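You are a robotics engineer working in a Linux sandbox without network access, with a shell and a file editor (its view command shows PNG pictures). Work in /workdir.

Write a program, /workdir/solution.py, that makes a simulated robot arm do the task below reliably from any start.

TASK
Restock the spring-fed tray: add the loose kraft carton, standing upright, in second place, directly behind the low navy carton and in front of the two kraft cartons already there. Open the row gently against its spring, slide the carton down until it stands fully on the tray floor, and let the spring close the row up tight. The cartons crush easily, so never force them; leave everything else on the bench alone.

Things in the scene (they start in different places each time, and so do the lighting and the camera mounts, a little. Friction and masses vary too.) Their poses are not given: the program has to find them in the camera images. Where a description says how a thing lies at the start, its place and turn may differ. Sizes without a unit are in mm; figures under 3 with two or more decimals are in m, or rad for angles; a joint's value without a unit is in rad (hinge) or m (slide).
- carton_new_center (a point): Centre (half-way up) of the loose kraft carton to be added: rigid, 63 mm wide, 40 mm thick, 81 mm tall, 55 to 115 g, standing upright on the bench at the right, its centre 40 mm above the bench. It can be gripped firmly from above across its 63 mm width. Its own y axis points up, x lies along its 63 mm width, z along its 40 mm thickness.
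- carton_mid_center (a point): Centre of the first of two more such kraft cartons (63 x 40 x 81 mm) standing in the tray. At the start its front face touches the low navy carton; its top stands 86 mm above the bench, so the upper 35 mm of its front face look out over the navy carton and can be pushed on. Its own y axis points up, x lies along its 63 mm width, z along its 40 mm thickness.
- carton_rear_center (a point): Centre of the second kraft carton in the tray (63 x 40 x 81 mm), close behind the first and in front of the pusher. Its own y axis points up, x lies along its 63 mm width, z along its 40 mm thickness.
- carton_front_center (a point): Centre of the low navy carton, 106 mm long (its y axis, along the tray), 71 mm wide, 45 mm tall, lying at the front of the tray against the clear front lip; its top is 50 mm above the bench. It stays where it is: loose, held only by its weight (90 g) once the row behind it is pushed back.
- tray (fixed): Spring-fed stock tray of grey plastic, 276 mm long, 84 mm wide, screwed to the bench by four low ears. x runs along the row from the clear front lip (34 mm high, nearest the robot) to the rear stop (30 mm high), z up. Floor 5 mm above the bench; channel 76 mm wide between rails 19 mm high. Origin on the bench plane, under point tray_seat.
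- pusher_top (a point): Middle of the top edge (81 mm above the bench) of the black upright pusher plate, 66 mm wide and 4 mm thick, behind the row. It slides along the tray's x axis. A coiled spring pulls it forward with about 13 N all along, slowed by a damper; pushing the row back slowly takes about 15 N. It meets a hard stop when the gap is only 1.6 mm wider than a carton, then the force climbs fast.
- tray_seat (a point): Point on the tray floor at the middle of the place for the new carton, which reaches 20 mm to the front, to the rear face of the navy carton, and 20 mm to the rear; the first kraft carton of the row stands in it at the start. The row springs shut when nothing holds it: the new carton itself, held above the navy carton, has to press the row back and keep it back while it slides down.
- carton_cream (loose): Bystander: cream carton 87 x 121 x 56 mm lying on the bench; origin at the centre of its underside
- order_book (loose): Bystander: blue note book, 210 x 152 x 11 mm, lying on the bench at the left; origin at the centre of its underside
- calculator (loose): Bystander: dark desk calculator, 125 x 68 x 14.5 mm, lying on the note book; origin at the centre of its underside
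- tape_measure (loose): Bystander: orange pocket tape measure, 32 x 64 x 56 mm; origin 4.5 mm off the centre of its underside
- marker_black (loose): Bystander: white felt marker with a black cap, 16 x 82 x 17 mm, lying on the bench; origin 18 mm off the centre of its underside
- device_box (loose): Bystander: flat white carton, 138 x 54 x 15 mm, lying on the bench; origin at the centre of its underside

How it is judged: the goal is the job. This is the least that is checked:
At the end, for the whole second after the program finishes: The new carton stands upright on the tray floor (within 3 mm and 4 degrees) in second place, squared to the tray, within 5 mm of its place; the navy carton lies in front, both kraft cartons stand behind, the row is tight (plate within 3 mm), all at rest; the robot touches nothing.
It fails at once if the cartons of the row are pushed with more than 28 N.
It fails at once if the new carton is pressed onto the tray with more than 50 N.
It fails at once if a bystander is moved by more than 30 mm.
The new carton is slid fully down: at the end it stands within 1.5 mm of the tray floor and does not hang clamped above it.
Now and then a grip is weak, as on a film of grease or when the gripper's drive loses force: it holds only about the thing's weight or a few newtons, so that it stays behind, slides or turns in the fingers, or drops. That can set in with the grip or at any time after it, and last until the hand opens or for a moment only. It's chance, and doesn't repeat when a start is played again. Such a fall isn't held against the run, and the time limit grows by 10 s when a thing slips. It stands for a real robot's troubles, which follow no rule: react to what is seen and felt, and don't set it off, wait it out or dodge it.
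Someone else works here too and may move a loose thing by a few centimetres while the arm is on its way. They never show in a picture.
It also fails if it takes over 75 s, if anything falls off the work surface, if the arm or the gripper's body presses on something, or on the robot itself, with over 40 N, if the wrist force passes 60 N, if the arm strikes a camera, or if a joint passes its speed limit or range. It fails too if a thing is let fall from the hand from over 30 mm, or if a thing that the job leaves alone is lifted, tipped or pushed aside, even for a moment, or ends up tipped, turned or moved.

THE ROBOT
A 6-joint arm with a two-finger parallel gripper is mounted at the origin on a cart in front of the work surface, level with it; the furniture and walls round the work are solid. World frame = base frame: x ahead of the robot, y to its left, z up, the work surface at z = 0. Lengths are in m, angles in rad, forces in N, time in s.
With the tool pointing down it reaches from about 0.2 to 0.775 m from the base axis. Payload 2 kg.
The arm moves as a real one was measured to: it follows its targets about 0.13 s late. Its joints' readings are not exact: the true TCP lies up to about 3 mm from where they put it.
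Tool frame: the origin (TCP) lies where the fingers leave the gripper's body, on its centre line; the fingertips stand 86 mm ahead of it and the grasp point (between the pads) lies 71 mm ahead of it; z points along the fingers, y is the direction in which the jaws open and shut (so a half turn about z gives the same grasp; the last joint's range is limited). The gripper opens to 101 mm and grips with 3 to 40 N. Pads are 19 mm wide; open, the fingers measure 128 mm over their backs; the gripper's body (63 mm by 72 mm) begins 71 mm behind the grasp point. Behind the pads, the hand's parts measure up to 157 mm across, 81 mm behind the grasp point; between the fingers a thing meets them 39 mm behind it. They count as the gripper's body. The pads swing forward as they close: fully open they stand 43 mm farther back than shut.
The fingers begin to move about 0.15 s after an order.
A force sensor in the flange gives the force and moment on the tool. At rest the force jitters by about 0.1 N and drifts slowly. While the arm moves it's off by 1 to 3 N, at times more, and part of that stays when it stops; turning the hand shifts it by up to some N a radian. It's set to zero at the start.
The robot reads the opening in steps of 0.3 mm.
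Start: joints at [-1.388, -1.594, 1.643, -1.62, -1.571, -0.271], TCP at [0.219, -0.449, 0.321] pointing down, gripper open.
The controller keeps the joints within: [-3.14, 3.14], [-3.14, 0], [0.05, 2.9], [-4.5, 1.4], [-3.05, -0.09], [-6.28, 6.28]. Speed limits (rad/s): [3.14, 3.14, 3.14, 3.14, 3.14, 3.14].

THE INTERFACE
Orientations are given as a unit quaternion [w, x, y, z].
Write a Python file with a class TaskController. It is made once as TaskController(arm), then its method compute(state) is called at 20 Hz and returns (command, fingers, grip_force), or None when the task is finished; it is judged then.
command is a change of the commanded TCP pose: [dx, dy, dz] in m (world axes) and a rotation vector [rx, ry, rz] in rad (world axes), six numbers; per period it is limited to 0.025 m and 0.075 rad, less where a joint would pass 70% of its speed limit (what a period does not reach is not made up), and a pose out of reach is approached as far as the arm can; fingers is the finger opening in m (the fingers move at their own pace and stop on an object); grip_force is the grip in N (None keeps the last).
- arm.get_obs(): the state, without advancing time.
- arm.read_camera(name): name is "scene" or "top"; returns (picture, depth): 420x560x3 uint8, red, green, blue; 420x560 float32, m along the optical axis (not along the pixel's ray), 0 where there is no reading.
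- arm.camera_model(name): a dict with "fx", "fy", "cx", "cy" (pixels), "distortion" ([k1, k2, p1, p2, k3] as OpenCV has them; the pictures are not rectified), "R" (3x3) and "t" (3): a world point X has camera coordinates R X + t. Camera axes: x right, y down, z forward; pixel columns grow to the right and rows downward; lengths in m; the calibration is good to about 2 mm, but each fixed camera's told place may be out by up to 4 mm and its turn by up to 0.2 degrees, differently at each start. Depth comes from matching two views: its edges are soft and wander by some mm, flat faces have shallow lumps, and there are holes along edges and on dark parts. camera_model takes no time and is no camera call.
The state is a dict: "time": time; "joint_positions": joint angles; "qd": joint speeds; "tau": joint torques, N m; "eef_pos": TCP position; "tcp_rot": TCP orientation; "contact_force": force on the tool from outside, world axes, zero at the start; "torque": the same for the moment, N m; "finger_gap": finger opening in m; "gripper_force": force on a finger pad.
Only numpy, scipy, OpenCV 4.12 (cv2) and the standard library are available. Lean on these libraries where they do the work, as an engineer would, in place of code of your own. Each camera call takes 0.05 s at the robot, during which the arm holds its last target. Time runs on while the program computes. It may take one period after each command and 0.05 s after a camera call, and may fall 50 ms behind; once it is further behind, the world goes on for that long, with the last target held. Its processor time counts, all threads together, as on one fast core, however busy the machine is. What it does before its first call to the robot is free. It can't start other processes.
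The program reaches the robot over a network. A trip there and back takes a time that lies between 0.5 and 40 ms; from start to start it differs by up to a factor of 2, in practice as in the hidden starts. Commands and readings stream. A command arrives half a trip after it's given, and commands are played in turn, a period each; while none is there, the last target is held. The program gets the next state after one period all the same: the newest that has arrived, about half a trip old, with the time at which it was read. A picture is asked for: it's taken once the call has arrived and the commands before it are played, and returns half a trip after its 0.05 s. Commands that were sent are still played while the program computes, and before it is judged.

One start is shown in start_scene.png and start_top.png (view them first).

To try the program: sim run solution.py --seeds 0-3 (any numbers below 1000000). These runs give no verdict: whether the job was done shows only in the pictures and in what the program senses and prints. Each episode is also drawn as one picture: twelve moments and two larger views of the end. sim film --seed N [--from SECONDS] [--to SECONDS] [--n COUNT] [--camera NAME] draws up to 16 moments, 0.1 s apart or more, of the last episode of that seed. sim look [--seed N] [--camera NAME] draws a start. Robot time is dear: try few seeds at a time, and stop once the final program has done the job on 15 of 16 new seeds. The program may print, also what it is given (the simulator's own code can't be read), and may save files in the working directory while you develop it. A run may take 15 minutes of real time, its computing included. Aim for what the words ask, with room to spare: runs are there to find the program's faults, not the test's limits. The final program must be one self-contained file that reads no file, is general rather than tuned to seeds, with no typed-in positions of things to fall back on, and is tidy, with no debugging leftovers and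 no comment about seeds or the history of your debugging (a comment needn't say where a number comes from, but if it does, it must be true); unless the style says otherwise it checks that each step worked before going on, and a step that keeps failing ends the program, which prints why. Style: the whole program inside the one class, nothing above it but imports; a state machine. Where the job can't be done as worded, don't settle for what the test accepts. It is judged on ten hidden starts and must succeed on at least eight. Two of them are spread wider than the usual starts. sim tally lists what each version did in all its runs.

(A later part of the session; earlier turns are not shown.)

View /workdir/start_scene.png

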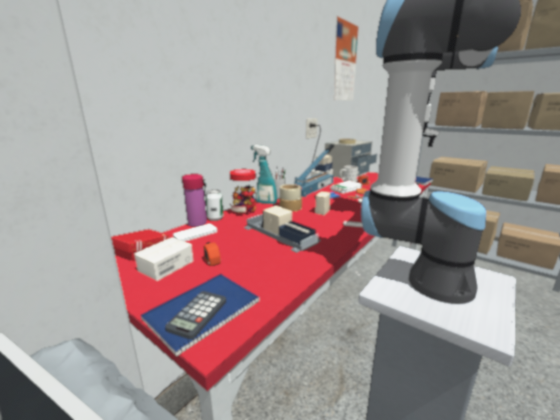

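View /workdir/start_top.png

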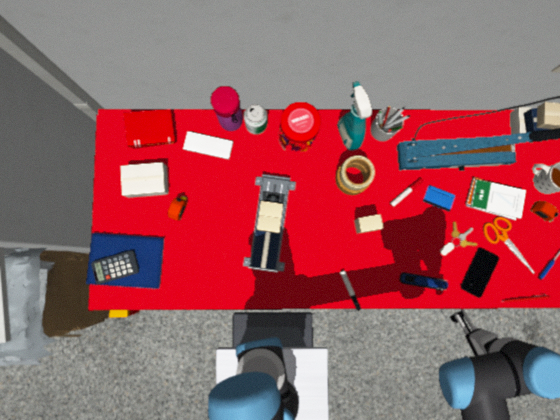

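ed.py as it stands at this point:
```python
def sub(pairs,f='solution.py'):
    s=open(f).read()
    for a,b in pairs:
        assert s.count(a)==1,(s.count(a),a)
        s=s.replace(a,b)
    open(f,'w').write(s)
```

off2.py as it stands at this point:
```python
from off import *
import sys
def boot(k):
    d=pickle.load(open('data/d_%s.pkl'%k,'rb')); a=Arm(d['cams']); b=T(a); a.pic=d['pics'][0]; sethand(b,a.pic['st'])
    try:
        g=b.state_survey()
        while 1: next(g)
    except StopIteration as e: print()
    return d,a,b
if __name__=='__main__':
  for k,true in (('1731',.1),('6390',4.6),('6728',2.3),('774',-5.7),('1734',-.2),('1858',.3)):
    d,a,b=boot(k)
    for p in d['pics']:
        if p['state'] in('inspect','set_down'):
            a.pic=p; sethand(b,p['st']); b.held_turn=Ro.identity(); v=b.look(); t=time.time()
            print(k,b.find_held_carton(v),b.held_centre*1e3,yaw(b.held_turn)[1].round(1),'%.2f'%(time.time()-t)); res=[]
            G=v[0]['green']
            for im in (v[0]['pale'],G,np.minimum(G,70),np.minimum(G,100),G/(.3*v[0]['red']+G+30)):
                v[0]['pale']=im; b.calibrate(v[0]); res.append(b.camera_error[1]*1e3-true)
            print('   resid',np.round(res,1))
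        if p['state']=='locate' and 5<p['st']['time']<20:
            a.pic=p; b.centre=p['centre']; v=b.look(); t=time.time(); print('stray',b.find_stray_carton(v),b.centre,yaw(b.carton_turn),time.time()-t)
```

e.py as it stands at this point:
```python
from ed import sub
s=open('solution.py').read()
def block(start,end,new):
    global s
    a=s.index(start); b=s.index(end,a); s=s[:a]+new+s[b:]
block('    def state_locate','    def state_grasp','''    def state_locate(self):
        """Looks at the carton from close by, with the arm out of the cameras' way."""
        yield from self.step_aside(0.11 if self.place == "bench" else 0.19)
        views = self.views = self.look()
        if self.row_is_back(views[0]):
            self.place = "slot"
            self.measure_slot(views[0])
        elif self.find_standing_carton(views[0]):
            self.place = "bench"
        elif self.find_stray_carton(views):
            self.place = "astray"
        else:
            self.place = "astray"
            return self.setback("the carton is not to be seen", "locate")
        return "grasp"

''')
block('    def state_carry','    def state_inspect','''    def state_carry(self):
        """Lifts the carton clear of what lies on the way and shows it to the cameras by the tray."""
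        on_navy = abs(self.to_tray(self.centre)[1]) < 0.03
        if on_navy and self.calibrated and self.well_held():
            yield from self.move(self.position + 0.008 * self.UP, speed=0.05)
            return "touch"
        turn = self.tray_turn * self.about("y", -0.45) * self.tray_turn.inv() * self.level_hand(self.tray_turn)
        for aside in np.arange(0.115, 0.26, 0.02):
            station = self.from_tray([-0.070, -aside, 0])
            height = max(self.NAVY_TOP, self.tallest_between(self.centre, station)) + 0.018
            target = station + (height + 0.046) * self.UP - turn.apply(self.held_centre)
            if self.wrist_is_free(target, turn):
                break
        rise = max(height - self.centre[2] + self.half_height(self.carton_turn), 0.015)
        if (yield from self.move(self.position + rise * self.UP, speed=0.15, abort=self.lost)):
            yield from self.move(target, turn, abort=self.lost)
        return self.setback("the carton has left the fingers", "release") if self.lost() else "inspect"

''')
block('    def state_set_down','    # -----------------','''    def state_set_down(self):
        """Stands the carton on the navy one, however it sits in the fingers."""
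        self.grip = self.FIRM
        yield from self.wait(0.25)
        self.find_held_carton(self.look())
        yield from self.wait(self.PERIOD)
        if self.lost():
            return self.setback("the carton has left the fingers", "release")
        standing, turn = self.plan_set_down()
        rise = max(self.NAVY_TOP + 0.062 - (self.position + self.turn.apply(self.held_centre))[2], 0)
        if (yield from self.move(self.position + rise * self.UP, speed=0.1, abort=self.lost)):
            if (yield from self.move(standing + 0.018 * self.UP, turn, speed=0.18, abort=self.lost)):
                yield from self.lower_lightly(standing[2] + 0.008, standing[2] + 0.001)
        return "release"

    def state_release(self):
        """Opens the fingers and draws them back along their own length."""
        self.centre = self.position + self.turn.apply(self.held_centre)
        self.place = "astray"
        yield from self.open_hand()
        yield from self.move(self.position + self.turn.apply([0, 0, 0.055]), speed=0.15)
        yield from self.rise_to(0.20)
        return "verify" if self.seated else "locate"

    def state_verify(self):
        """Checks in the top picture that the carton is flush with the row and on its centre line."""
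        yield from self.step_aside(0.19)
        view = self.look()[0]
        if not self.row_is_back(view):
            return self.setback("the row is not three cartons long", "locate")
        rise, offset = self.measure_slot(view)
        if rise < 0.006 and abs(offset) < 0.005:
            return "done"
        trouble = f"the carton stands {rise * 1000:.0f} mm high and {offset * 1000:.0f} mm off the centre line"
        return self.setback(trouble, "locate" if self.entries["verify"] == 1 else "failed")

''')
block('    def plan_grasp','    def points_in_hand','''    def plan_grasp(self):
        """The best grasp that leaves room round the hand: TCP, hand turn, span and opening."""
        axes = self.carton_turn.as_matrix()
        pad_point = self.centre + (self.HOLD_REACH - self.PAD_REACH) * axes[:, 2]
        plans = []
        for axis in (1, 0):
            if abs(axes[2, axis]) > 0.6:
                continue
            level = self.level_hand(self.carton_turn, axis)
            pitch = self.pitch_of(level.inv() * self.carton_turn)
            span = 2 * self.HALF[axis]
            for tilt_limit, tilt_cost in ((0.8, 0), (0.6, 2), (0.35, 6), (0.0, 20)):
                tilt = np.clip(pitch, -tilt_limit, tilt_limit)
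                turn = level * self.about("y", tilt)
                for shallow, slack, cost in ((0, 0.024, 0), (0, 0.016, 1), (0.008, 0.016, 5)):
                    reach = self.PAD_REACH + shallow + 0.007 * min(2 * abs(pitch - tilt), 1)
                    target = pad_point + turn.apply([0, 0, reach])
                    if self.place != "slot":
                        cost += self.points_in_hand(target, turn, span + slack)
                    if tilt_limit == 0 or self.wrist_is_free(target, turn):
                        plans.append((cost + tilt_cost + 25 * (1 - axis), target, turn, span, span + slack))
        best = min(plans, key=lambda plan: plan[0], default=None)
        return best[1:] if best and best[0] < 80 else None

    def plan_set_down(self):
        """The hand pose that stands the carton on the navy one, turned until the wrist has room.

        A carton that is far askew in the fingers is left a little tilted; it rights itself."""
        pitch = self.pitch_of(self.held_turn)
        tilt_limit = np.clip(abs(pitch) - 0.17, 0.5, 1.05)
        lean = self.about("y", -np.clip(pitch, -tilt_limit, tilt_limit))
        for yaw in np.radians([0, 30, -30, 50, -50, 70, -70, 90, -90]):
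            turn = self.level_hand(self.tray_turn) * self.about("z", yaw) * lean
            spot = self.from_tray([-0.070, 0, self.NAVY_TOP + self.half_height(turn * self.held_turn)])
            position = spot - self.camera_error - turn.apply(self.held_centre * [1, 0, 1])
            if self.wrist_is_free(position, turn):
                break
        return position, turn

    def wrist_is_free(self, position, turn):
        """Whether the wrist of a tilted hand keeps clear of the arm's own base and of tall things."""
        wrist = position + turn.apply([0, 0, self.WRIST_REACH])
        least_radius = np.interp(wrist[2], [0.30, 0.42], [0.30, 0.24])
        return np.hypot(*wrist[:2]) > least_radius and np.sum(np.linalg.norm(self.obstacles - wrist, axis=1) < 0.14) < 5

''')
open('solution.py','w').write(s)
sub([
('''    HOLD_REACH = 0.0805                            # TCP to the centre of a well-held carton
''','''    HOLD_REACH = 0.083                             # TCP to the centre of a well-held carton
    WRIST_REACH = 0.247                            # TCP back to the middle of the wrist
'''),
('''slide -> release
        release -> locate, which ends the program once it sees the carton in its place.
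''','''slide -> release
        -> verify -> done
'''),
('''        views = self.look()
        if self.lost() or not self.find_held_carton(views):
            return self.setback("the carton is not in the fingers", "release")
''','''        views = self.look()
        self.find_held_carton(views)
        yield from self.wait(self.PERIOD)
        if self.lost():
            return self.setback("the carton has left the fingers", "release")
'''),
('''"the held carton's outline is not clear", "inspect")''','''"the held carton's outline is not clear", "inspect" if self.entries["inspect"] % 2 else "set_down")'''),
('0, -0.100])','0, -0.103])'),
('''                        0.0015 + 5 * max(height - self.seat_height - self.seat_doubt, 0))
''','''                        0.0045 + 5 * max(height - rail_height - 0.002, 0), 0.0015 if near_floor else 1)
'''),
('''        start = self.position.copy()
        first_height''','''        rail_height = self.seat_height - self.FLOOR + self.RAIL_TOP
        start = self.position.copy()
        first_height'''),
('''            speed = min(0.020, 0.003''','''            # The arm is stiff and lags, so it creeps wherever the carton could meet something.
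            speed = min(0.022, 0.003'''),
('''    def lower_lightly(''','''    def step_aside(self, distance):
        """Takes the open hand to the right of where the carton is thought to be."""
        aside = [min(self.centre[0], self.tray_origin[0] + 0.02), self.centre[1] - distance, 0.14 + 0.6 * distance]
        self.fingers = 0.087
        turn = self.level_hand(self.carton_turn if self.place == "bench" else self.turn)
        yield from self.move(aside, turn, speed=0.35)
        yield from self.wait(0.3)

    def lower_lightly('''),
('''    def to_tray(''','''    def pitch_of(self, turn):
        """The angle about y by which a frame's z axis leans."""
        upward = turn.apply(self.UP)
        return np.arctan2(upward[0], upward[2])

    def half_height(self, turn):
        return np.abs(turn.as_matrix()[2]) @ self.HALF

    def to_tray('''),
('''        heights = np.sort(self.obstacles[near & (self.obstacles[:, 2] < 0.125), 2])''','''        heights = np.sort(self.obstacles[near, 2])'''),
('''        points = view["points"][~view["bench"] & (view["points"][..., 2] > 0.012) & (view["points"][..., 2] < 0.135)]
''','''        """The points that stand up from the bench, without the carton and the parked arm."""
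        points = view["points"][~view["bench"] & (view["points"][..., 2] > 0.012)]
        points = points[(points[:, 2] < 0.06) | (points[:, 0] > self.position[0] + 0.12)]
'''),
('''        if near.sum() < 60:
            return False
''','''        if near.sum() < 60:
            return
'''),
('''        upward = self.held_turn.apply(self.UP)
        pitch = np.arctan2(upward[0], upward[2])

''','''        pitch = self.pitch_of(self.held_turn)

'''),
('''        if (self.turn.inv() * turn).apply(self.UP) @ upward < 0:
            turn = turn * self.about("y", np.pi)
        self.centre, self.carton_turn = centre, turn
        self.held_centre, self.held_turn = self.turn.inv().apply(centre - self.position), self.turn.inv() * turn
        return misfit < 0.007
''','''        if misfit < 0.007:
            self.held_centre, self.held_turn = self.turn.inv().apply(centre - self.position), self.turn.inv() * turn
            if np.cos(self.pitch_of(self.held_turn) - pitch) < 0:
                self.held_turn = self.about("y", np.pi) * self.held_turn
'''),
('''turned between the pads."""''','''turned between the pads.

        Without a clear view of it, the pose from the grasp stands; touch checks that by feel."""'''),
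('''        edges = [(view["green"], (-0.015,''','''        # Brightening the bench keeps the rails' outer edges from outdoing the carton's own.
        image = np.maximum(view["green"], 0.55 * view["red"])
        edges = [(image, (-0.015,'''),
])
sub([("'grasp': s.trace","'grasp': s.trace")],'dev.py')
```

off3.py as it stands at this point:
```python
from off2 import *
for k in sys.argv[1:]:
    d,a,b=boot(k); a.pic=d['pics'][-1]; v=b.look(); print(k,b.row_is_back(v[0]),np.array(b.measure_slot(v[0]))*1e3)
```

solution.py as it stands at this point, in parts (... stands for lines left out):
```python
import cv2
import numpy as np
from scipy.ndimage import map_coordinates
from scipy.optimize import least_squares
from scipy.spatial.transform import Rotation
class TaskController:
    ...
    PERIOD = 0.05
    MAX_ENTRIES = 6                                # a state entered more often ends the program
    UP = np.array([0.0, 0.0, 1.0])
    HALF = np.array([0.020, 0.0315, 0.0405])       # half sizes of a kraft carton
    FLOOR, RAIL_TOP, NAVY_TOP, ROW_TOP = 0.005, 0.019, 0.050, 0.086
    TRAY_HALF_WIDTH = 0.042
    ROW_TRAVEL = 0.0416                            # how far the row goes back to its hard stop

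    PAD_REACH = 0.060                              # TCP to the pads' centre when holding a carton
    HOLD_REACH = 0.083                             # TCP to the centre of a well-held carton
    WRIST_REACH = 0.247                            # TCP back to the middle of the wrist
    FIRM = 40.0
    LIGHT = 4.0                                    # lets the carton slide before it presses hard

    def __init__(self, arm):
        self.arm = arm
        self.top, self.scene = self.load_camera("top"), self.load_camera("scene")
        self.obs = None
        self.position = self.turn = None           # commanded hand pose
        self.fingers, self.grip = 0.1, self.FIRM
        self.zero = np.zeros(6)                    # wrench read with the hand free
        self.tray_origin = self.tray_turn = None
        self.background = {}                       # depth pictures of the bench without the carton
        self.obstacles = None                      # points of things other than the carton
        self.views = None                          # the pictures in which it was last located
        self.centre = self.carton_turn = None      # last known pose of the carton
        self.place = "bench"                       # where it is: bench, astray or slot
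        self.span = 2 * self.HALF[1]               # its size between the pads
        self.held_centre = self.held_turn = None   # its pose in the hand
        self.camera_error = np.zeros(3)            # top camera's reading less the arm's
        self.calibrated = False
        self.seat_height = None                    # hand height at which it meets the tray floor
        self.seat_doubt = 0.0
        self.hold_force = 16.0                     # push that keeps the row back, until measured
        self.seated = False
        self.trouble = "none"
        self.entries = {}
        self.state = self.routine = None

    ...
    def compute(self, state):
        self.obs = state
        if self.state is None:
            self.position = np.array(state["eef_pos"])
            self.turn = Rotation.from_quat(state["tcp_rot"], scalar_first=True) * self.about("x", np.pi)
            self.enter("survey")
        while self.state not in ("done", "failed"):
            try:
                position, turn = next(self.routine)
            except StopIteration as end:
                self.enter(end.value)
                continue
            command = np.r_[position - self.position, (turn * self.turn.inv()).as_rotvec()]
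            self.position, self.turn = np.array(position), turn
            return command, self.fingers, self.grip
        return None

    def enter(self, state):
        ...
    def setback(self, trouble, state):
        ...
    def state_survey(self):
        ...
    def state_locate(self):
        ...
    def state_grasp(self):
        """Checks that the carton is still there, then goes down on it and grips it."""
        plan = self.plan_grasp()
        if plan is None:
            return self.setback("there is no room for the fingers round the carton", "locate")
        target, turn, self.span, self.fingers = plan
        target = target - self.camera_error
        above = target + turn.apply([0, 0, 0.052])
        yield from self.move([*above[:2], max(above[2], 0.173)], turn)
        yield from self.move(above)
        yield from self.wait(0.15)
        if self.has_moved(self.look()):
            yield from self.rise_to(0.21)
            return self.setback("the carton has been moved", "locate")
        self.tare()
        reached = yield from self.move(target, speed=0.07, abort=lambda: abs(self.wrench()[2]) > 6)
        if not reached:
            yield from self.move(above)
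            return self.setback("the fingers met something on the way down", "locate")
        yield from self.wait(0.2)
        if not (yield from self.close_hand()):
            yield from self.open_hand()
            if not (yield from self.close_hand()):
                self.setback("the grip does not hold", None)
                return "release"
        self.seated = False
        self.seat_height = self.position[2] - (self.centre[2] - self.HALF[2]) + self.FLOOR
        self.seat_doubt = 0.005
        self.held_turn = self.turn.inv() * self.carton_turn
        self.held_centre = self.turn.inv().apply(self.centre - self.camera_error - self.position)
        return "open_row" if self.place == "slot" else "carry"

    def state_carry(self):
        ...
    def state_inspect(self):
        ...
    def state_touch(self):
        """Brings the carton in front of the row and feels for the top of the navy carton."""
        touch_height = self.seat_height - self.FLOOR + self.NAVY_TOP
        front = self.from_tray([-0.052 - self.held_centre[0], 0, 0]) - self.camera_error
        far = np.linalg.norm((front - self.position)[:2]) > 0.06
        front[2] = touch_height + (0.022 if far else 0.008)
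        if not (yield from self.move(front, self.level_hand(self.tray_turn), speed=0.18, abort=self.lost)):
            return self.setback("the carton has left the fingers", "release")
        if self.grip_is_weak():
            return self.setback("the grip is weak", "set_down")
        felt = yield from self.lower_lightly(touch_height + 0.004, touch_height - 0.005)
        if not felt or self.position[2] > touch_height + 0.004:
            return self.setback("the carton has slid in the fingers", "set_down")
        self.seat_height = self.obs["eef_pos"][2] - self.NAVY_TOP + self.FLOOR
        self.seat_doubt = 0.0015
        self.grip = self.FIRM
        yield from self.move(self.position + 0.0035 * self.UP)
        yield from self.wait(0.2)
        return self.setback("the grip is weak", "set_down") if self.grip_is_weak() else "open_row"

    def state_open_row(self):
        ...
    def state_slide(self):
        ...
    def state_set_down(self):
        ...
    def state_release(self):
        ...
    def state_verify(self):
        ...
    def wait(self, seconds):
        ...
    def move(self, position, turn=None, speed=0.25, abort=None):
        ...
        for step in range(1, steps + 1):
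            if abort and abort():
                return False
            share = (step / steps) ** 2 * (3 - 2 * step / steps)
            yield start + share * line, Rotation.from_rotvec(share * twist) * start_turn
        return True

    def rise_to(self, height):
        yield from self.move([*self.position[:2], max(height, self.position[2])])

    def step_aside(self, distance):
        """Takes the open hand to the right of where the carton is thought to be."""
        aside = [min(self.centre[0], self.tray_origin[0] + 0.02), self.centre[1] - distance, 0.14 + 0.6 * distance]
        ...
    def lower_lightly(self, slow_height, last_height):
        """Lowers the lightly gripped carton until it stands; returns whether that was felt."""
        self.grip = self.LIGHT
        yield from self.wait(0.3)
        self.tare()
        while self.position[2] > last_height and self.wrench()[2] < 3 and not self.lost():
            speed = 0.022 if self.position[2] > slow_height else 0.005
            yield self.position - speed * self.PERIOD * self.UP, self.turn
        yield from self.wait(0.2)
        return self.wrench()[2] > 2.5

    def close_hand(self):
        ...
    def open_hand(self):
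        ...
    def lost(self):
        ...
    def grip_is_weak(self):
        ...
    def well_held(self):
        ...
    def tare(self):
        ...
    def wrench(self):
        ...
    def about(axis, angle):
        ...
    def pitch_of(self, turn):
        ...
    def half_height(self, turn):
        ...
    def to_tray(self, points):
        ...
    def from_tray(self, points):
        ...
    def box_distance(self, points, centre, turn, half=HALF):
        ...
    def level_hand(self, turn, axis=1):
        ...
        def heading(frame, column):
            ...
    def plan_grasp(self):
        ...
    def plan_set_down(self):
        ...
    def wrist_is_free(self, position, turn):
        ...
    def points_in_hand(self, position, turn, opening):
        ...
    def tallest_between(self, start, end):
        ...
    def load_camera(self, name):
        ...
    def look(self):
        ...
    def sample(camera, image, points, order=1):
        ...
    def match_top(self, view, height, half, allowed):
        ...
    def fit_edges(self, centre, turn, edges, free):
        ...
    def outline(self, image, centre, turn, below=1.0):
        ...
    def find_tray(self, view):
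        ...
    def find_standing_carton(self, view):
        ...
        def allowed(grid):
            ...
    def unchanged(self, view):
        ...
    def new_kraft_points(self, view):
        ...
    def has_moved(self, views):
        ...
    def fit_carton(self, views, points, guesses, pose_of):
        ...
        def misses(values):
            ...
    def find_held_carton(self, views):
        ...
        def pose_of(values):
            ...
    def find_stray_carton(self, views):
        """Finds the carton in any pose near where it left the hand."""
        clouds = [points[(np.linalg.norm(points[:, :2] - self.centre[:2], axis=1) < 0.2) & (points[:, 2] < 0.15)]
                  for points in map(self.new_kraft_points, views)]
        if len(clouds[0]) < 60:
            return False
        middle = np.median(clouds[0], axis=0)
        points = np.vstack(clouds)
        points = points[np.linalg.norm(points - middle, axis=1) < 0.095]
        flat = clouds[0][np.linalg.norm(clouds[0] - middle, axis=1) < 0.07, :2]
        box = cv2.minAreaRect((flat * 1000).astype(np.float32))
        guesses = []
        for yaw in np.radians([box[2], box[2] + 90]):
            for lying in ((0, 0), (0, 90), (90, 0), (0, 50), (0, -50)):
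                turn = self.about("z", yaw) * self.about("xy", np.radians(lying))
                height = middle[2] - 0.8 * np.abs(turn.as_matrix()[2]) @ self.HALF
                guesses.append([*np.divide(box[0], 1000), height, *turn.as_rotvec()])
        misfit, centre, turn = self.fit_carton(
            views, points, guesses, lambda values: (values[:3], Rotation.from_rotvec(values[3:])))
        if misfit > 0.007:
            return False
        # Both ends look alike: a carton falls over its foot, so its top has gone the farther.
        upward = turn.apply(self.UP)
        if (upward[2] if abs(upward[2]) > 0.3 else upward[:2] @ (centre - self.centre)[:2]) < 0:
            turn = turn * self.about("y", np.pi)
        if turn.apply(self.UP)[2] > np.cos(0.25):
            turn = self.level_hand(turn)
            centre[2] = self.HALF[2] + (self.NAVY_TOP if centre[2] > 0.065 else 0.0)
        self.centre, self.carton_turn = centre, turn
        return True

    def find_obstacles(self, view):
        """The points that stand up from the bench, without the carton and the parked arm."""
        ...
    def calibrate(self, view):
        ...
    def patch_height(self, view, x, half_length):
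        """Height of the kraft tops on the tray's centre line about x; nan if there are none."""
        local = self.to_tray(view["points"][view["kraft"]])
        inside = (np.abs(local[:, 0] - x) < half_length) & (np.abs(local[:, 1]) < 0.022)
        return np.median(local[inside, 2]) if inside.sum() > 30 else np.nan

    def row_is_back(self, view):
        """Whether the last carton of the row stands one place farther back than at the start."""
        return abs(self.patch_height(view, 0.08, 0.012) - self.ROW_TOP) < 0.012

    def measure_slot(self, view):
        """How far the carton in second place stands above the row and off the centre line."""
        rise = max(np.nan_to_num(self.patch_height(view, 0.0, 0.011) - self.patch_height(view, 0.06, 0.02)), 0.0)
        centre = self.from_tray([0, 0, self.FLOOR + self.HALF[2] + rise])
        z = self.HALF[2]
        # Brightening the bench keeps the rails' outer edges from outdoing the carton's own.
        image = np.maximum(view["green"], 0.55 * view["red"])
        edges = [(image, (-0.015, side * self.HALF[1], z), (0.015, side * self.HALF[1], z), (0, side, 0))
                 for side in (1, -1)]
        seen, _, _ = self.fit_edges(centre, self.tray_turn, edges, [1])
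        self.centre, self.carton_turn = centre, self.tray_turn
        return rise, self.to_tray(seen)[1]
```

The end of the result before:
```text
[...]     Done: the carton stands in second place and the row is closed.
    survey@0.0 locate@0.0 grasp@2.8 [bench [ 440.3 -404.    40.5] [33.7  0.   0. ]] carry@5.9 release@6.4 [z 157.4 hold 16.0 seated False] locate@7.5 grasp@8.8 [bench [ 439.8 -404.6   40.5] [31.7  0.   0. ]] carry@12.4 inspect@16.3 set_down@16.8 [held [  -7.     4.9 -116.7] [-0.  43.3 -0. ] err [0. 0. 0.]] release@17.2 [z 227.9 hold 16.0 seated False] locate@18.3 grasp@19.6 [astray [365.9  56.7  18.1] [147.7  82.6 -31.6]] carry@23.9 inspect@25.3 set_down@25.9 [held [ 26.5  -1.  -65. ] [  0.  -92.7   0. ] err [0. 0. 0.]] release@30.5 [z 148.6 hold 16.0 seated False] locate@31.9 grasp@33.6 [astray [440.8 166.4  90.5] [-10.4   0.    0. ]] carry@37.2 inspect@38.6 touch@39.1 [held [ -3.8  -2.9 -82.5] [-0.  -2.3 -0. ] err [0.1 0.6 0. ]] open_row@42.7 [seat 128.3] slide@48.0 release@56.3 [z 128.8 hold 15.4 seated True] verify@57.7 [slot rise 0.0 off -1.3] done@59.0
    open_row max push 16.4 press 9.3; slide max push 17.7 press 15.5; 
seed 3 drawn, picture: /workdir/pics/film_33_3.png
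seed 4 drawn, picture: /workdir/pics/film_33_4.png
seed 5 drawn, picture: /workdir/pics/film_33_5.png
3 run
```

```bash
cd /workdir; cat > e.py <<'E'
from ed import sub
sub([
('''            self.position = np.array(state["eef_pos"])
            self.turn = Rotation.from_quat(state["tcp_rot"], scalar_first=True) * self.about("x", np.pi)
''','''            self.position, self.turn = self.measured_pose()
'''),
('''    def rise_to(''','''    def settle(self):
        """Lets the free hand come to rest, and makes up any motion that the arm has left out."""
        for _ in range(2):
            yield from self.wait(0.25)
            for _ in range(10):
                if np.abs(self.obs["qd"]).max() < 0.015:
                    break
                yield from self.wait(self.PERIOD)
            wanted = self.position, self.turn
            position, turn = self.measured_pose()
            if np.linalg.norm(position - wanted[0]) < 0.001 and (turn.inv() * wanted[1]).magnitude() < 0.005:
                return
            self.position, self.turn = position, turn
            yield from self.move(*wanted, speed=0.1)

    def measured_pose(self):
        tool = Rotation.from_quat(self.obs["tcp_rot"], scalar_first=True)
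        return np.array(self.obs["eef_pos"]), tool * self.about("x", np.pi)

    def rise_to('''),
('''        self.fingers = 0.087
        turn = self.level_hand(self.carton_turn if self.place == "bench" else self.turn)
        yield from self.move(aside, turn, speed=0.35)
        yield from self.wait(0.3)
''','''        aside[0] = min(aside[0], np.sqrt(max(self.REACH ** 2 - aside[1] ** 2, 0.05)))
        self.fingers = 0.087
        turn = self.level_hand(self.carton_turn if self.place == "bench" else self.turn)
        yield from self.move(aside, turn, speed=0.35)
        yield from self.settle()
'''),
('''    FIRM = 40.0
''','''    REACH = 0.73                                   # the arm's, with some to spare
    FIRM = 40.0                                    # grip forces
'''),
('''        yield from self.move(above)
        yield from self.wait(0.15)
''','''        yield from self.move(above)
        yield from self.settle()
'''),
('''        yield from self.wait(0.3)
        views = self.look()
        self.find_held''','''        yield from self.settle()
        views = self.look()
        self.find_held'''),
('''        self.grip = self.FIRM
        yield from self.wait(0.25)
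        self.find_held''','''        self.grip = self.FIRM
        yield from self.wait(0.25)
        self.find_held'''),
('''        self.grip = self.LIGHT
        yield from self.wait(0.3)
''','''        self.grip = self.LIGHT
        yield from self.settle()
'''),
('''        rise = max(self.NAVY_TOP + 0.062 - (self.position + self.turn.apply(self.held_centre))[2], 0)
        if (yield from self.move(self.position + rise * self.UP, speed=0.1, abort=self.lost)):
            if (yield from self.move(standing + 0.018 * self.UP, turn, speed=0.18, abort=self.lost)):
                yield from self.lower_lightly(standing[2] + 0.008, standing[2] + 0.001)
        return "release"
''','''        if abs(self.to_tray(self.position)[1]) > 0.03 or abs(self.pitch_of(self.held_turn)) > 0.2:
            rise = max(self.NAVY_TOP + 0.062 - (self.position + self.turn.apply(self.held_centre))[2], 0)
            yield from self.move(self.position + rise * self.UP, speed=0.1, abort=self.lost)
            yield from self.move(standing + 0.018 * self.UP, turn, speed=0.18, abort=self.lost)
        yield from self.lower_lightly(standing[2] + 0.008, standing[2] + 0.001)
        return "release"
'''),
('0.5, 1.05)','0.5, 1.2)'),
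('[0.30, 0.42], [0.30, 0.24])','[0.25, 0.32, 0.42], [0.31, 0.26, 0.235])'),
('''        yield from self.wait(0.2)
        if not (yield from self.close_hand()):
            yield from self.open_hand()
            if not (yield from self.close_hand()):
                self.setback("the grip does not hold", None)
                return "release"
        self.seated = False
''','''        self.seated = False
'''),
('''        return "open_row" if self.place == "slot" else "carry"
''','''        yield from self.wait(0.2)
        if not (yield from self.close_hand()):
            return self.setback("the grip does not hold", "release")
        return "open_row" if self.place == "slot" else "carry"
'''),
('''            self.measure_slot(views[0])
        elif self.find_standing_carton(views[0]):
            self.place = "bench"
        elif self.find_stray_carton(views):
            self.place = "astray"
        else:
            self.place = "astray"
            return self.setback("the carton is not to be seen", "locate")
''','''            self.measure_slot(views)
        elif self.place != "bench" and self.find_stray_carton(views):
            self.place = "astray"
        elif self.find_standing_carton(views[0]):
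            self.place = "bench"
        else:
            self.place = "astray"
            return self.setback("the carton is not to be seen", "locate")
'''),
('''        view = self.look()[0]
        if not self.row_is_back(view):''','''        views = self.look()
        if not self.row_is_back(views[0]):'''),
('rise, offset = self.measure_slot(view)','rise, offset = self.measure_slot(views)'),
('Checks in the top picture that','Checks in the pictures that'),
('''        middle = np.median(clouds[0], axis=0)
''','''        nearest = np.argsort(np.linalg.norm(clouds[0][:, :2] - self.centre[:2], axis=1))[:350]
        middle = np.median(clouds[0][nearest], axis=0)
'''),
('''            centre[2] = self.HALF[2] + (self.NAVY_TOP if centre[2] > 0.065 else 0.0)
''','''            centre[2] = self.HALF[2] + (self.NAVY_TOP if centre[2] > 0.065 else 0.0)
            image = views[0]["green" if centre[2] > 0.065 else "pale"]
            *refined, found = self.fit_edges(centre, turn, self.outline(image, centre, turn), [0, 1, 5])
            if found > 0.6:
                centre, turn = refined
'''),
('''    def measure_slot(self, view):''','''    def measure_slot(self, views):'''),
('''        rise = max(np.nan_to_num(self.patch_height(view, 0.0, 0.011) - self.patch_height(view, 0.06, 0.02)), 0.0)
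''','''        rises = np.array([self.patch_height(view, 0.0, 0.012) - self.patch_height(view, 0.05, 0.02) for view in views])
        self.rises = rises
        seen = np.isfinite(rises)
        rise = max(rises[seen].mean(), 0.0) if seen.any() else 0.0
'''),
('np.maximum(view["green"], 0.55 * view["red"])','np.maximum(views[0]["green"], 0.55 * views[0]["red"])'),
('inside.sum() > 30','inside.sum() > 15'),
])
E
python3 e.py; sed -i 's/b.measure_slot(v\[0\]))\*1e3)/b.measure_slot(v))*1e3,b.rises*1e3)/' off3.py; python3 off3.py 1731 6390 6728 774 1734 1858 29786 24530 | grep True
cat > off4.py <<'E'
from off2 import *
for k in sys.argv[1:]:
    d,a,b=boot(k)
    for p in d['pics'][2:]:
        if p['state']=='locate':
            a.pic=p; b.centre=p['centre']; sethand(b,p['st']); v=b.look()
            if b.row_is_back(v[0]): print('>>',k,b.measure_slot(v),b.rises*1e3)
            else: print('>>',k,b.find_stray_carton(v),b.centre,np.degrees(b.carton_turn.as_euler('ZYX')).round(1),np.degrees(d['tray'][2]).round(1))
E
python3 off4.py 1731 6390 6728 774 1734 1858 29786 24530 | grep '>>'
```

```text
 found 1.001731 True [ 2.6344 -0.0372] [0.8325 4.4363]
 found 0.586390 True [464.6817 -13.7624] [ -3.0799 932.4433]
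 found 1.006728 True [ 0.6343 -0.1935] [-1.2048  2.4734]
 found 1.00774 True [2.0585 0.6765] [2.6792 1.4378]
 found 0.621734 True [464.1134 -11.5641] [  3.4891 924.7378]
 found 1.001858 True [ 0.     -1.2713] [-1.483    nan]
 found 0.7529786 True [2.0213 0.9587] [-2.0582  6.1008]
 found 1.0024530 True [ 2.2128 -0.8794] [2.2128    nan]
 n 934 misfit 0.0021 found 0.99>> 1731 True [0.4596 0.0362 0.0905] [-16.8   0.    0. ] -17.1
 found 1.00>> 1731 (np.float64(0.0026343589328875483), np.float64(-3.715844386077727e-05)) [0.8325 4.4363]
 n 811 misfit 0.0017 found 0.96>> 6390 True [0.4143 0.0592 0.0905] [45.6  0.   0. ] 15.5
 found 1.00>> 6728 (np.float64(0.023118610642288942), np.float64(-0.00041787096959393567)) [23.1186     nan]
 found 1.00>> 6728 (np.float64(0.0006343111766954485), np.float64(-0.00019349697529878136)) [-1.2048  2.4734]
 n 586 misfit 0.0027>> 774 True [ 0.5246 -0.1934  0.0182] [ 39.4  83.7 -17.3] 2.9
 n 719 misfit 0.0023 found 0.85>> 774 True [ 0.3679 -0.1174  0.0905] [54.  0.  0.] 2.9
 n 886 misfit 0.0030 found 1.00>> 1734 True [0.4172 0.069  0.0905] [-45.3   0.    0. ] -14.6
 n 510 misfit 0.0024 found 1.00>> 1858 True [ 0.4398 -0.4045  0.0405] [31.3  0.   0. ] -7.4
 n 1003 misfit 0.0034>> 1858 True [0.3658 0.0565 0.0183] [148.5  82.5 -31. ] -7.4
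 n 925 misfit 0.0022 found 0.66>> 1858 True [0.4377 0.1719 0.0905] [-7.2  0.   0. ] -7.4
 n 779 misfit 0.0020 found 0.98>> 29786 True [0.4328 0.0006 0.0905] [-4.1  0.   0. ] -4.2
 found 0.75>> 29786 (np.float64(0.002021297420673973), np.float64(0.0009586913531928447)) [-2.0582  6.1008]
 n 845 misfit 0.0026 found 1.00>> 24530 True [0.4438 0.0651 0.0905] [-9.  0.  0.] -9.3
 found 1.00>> 24530 (np.float64(0.0022128108137270397), np.float64(-0.0008794285684327652)) [2.2128    nan]
```

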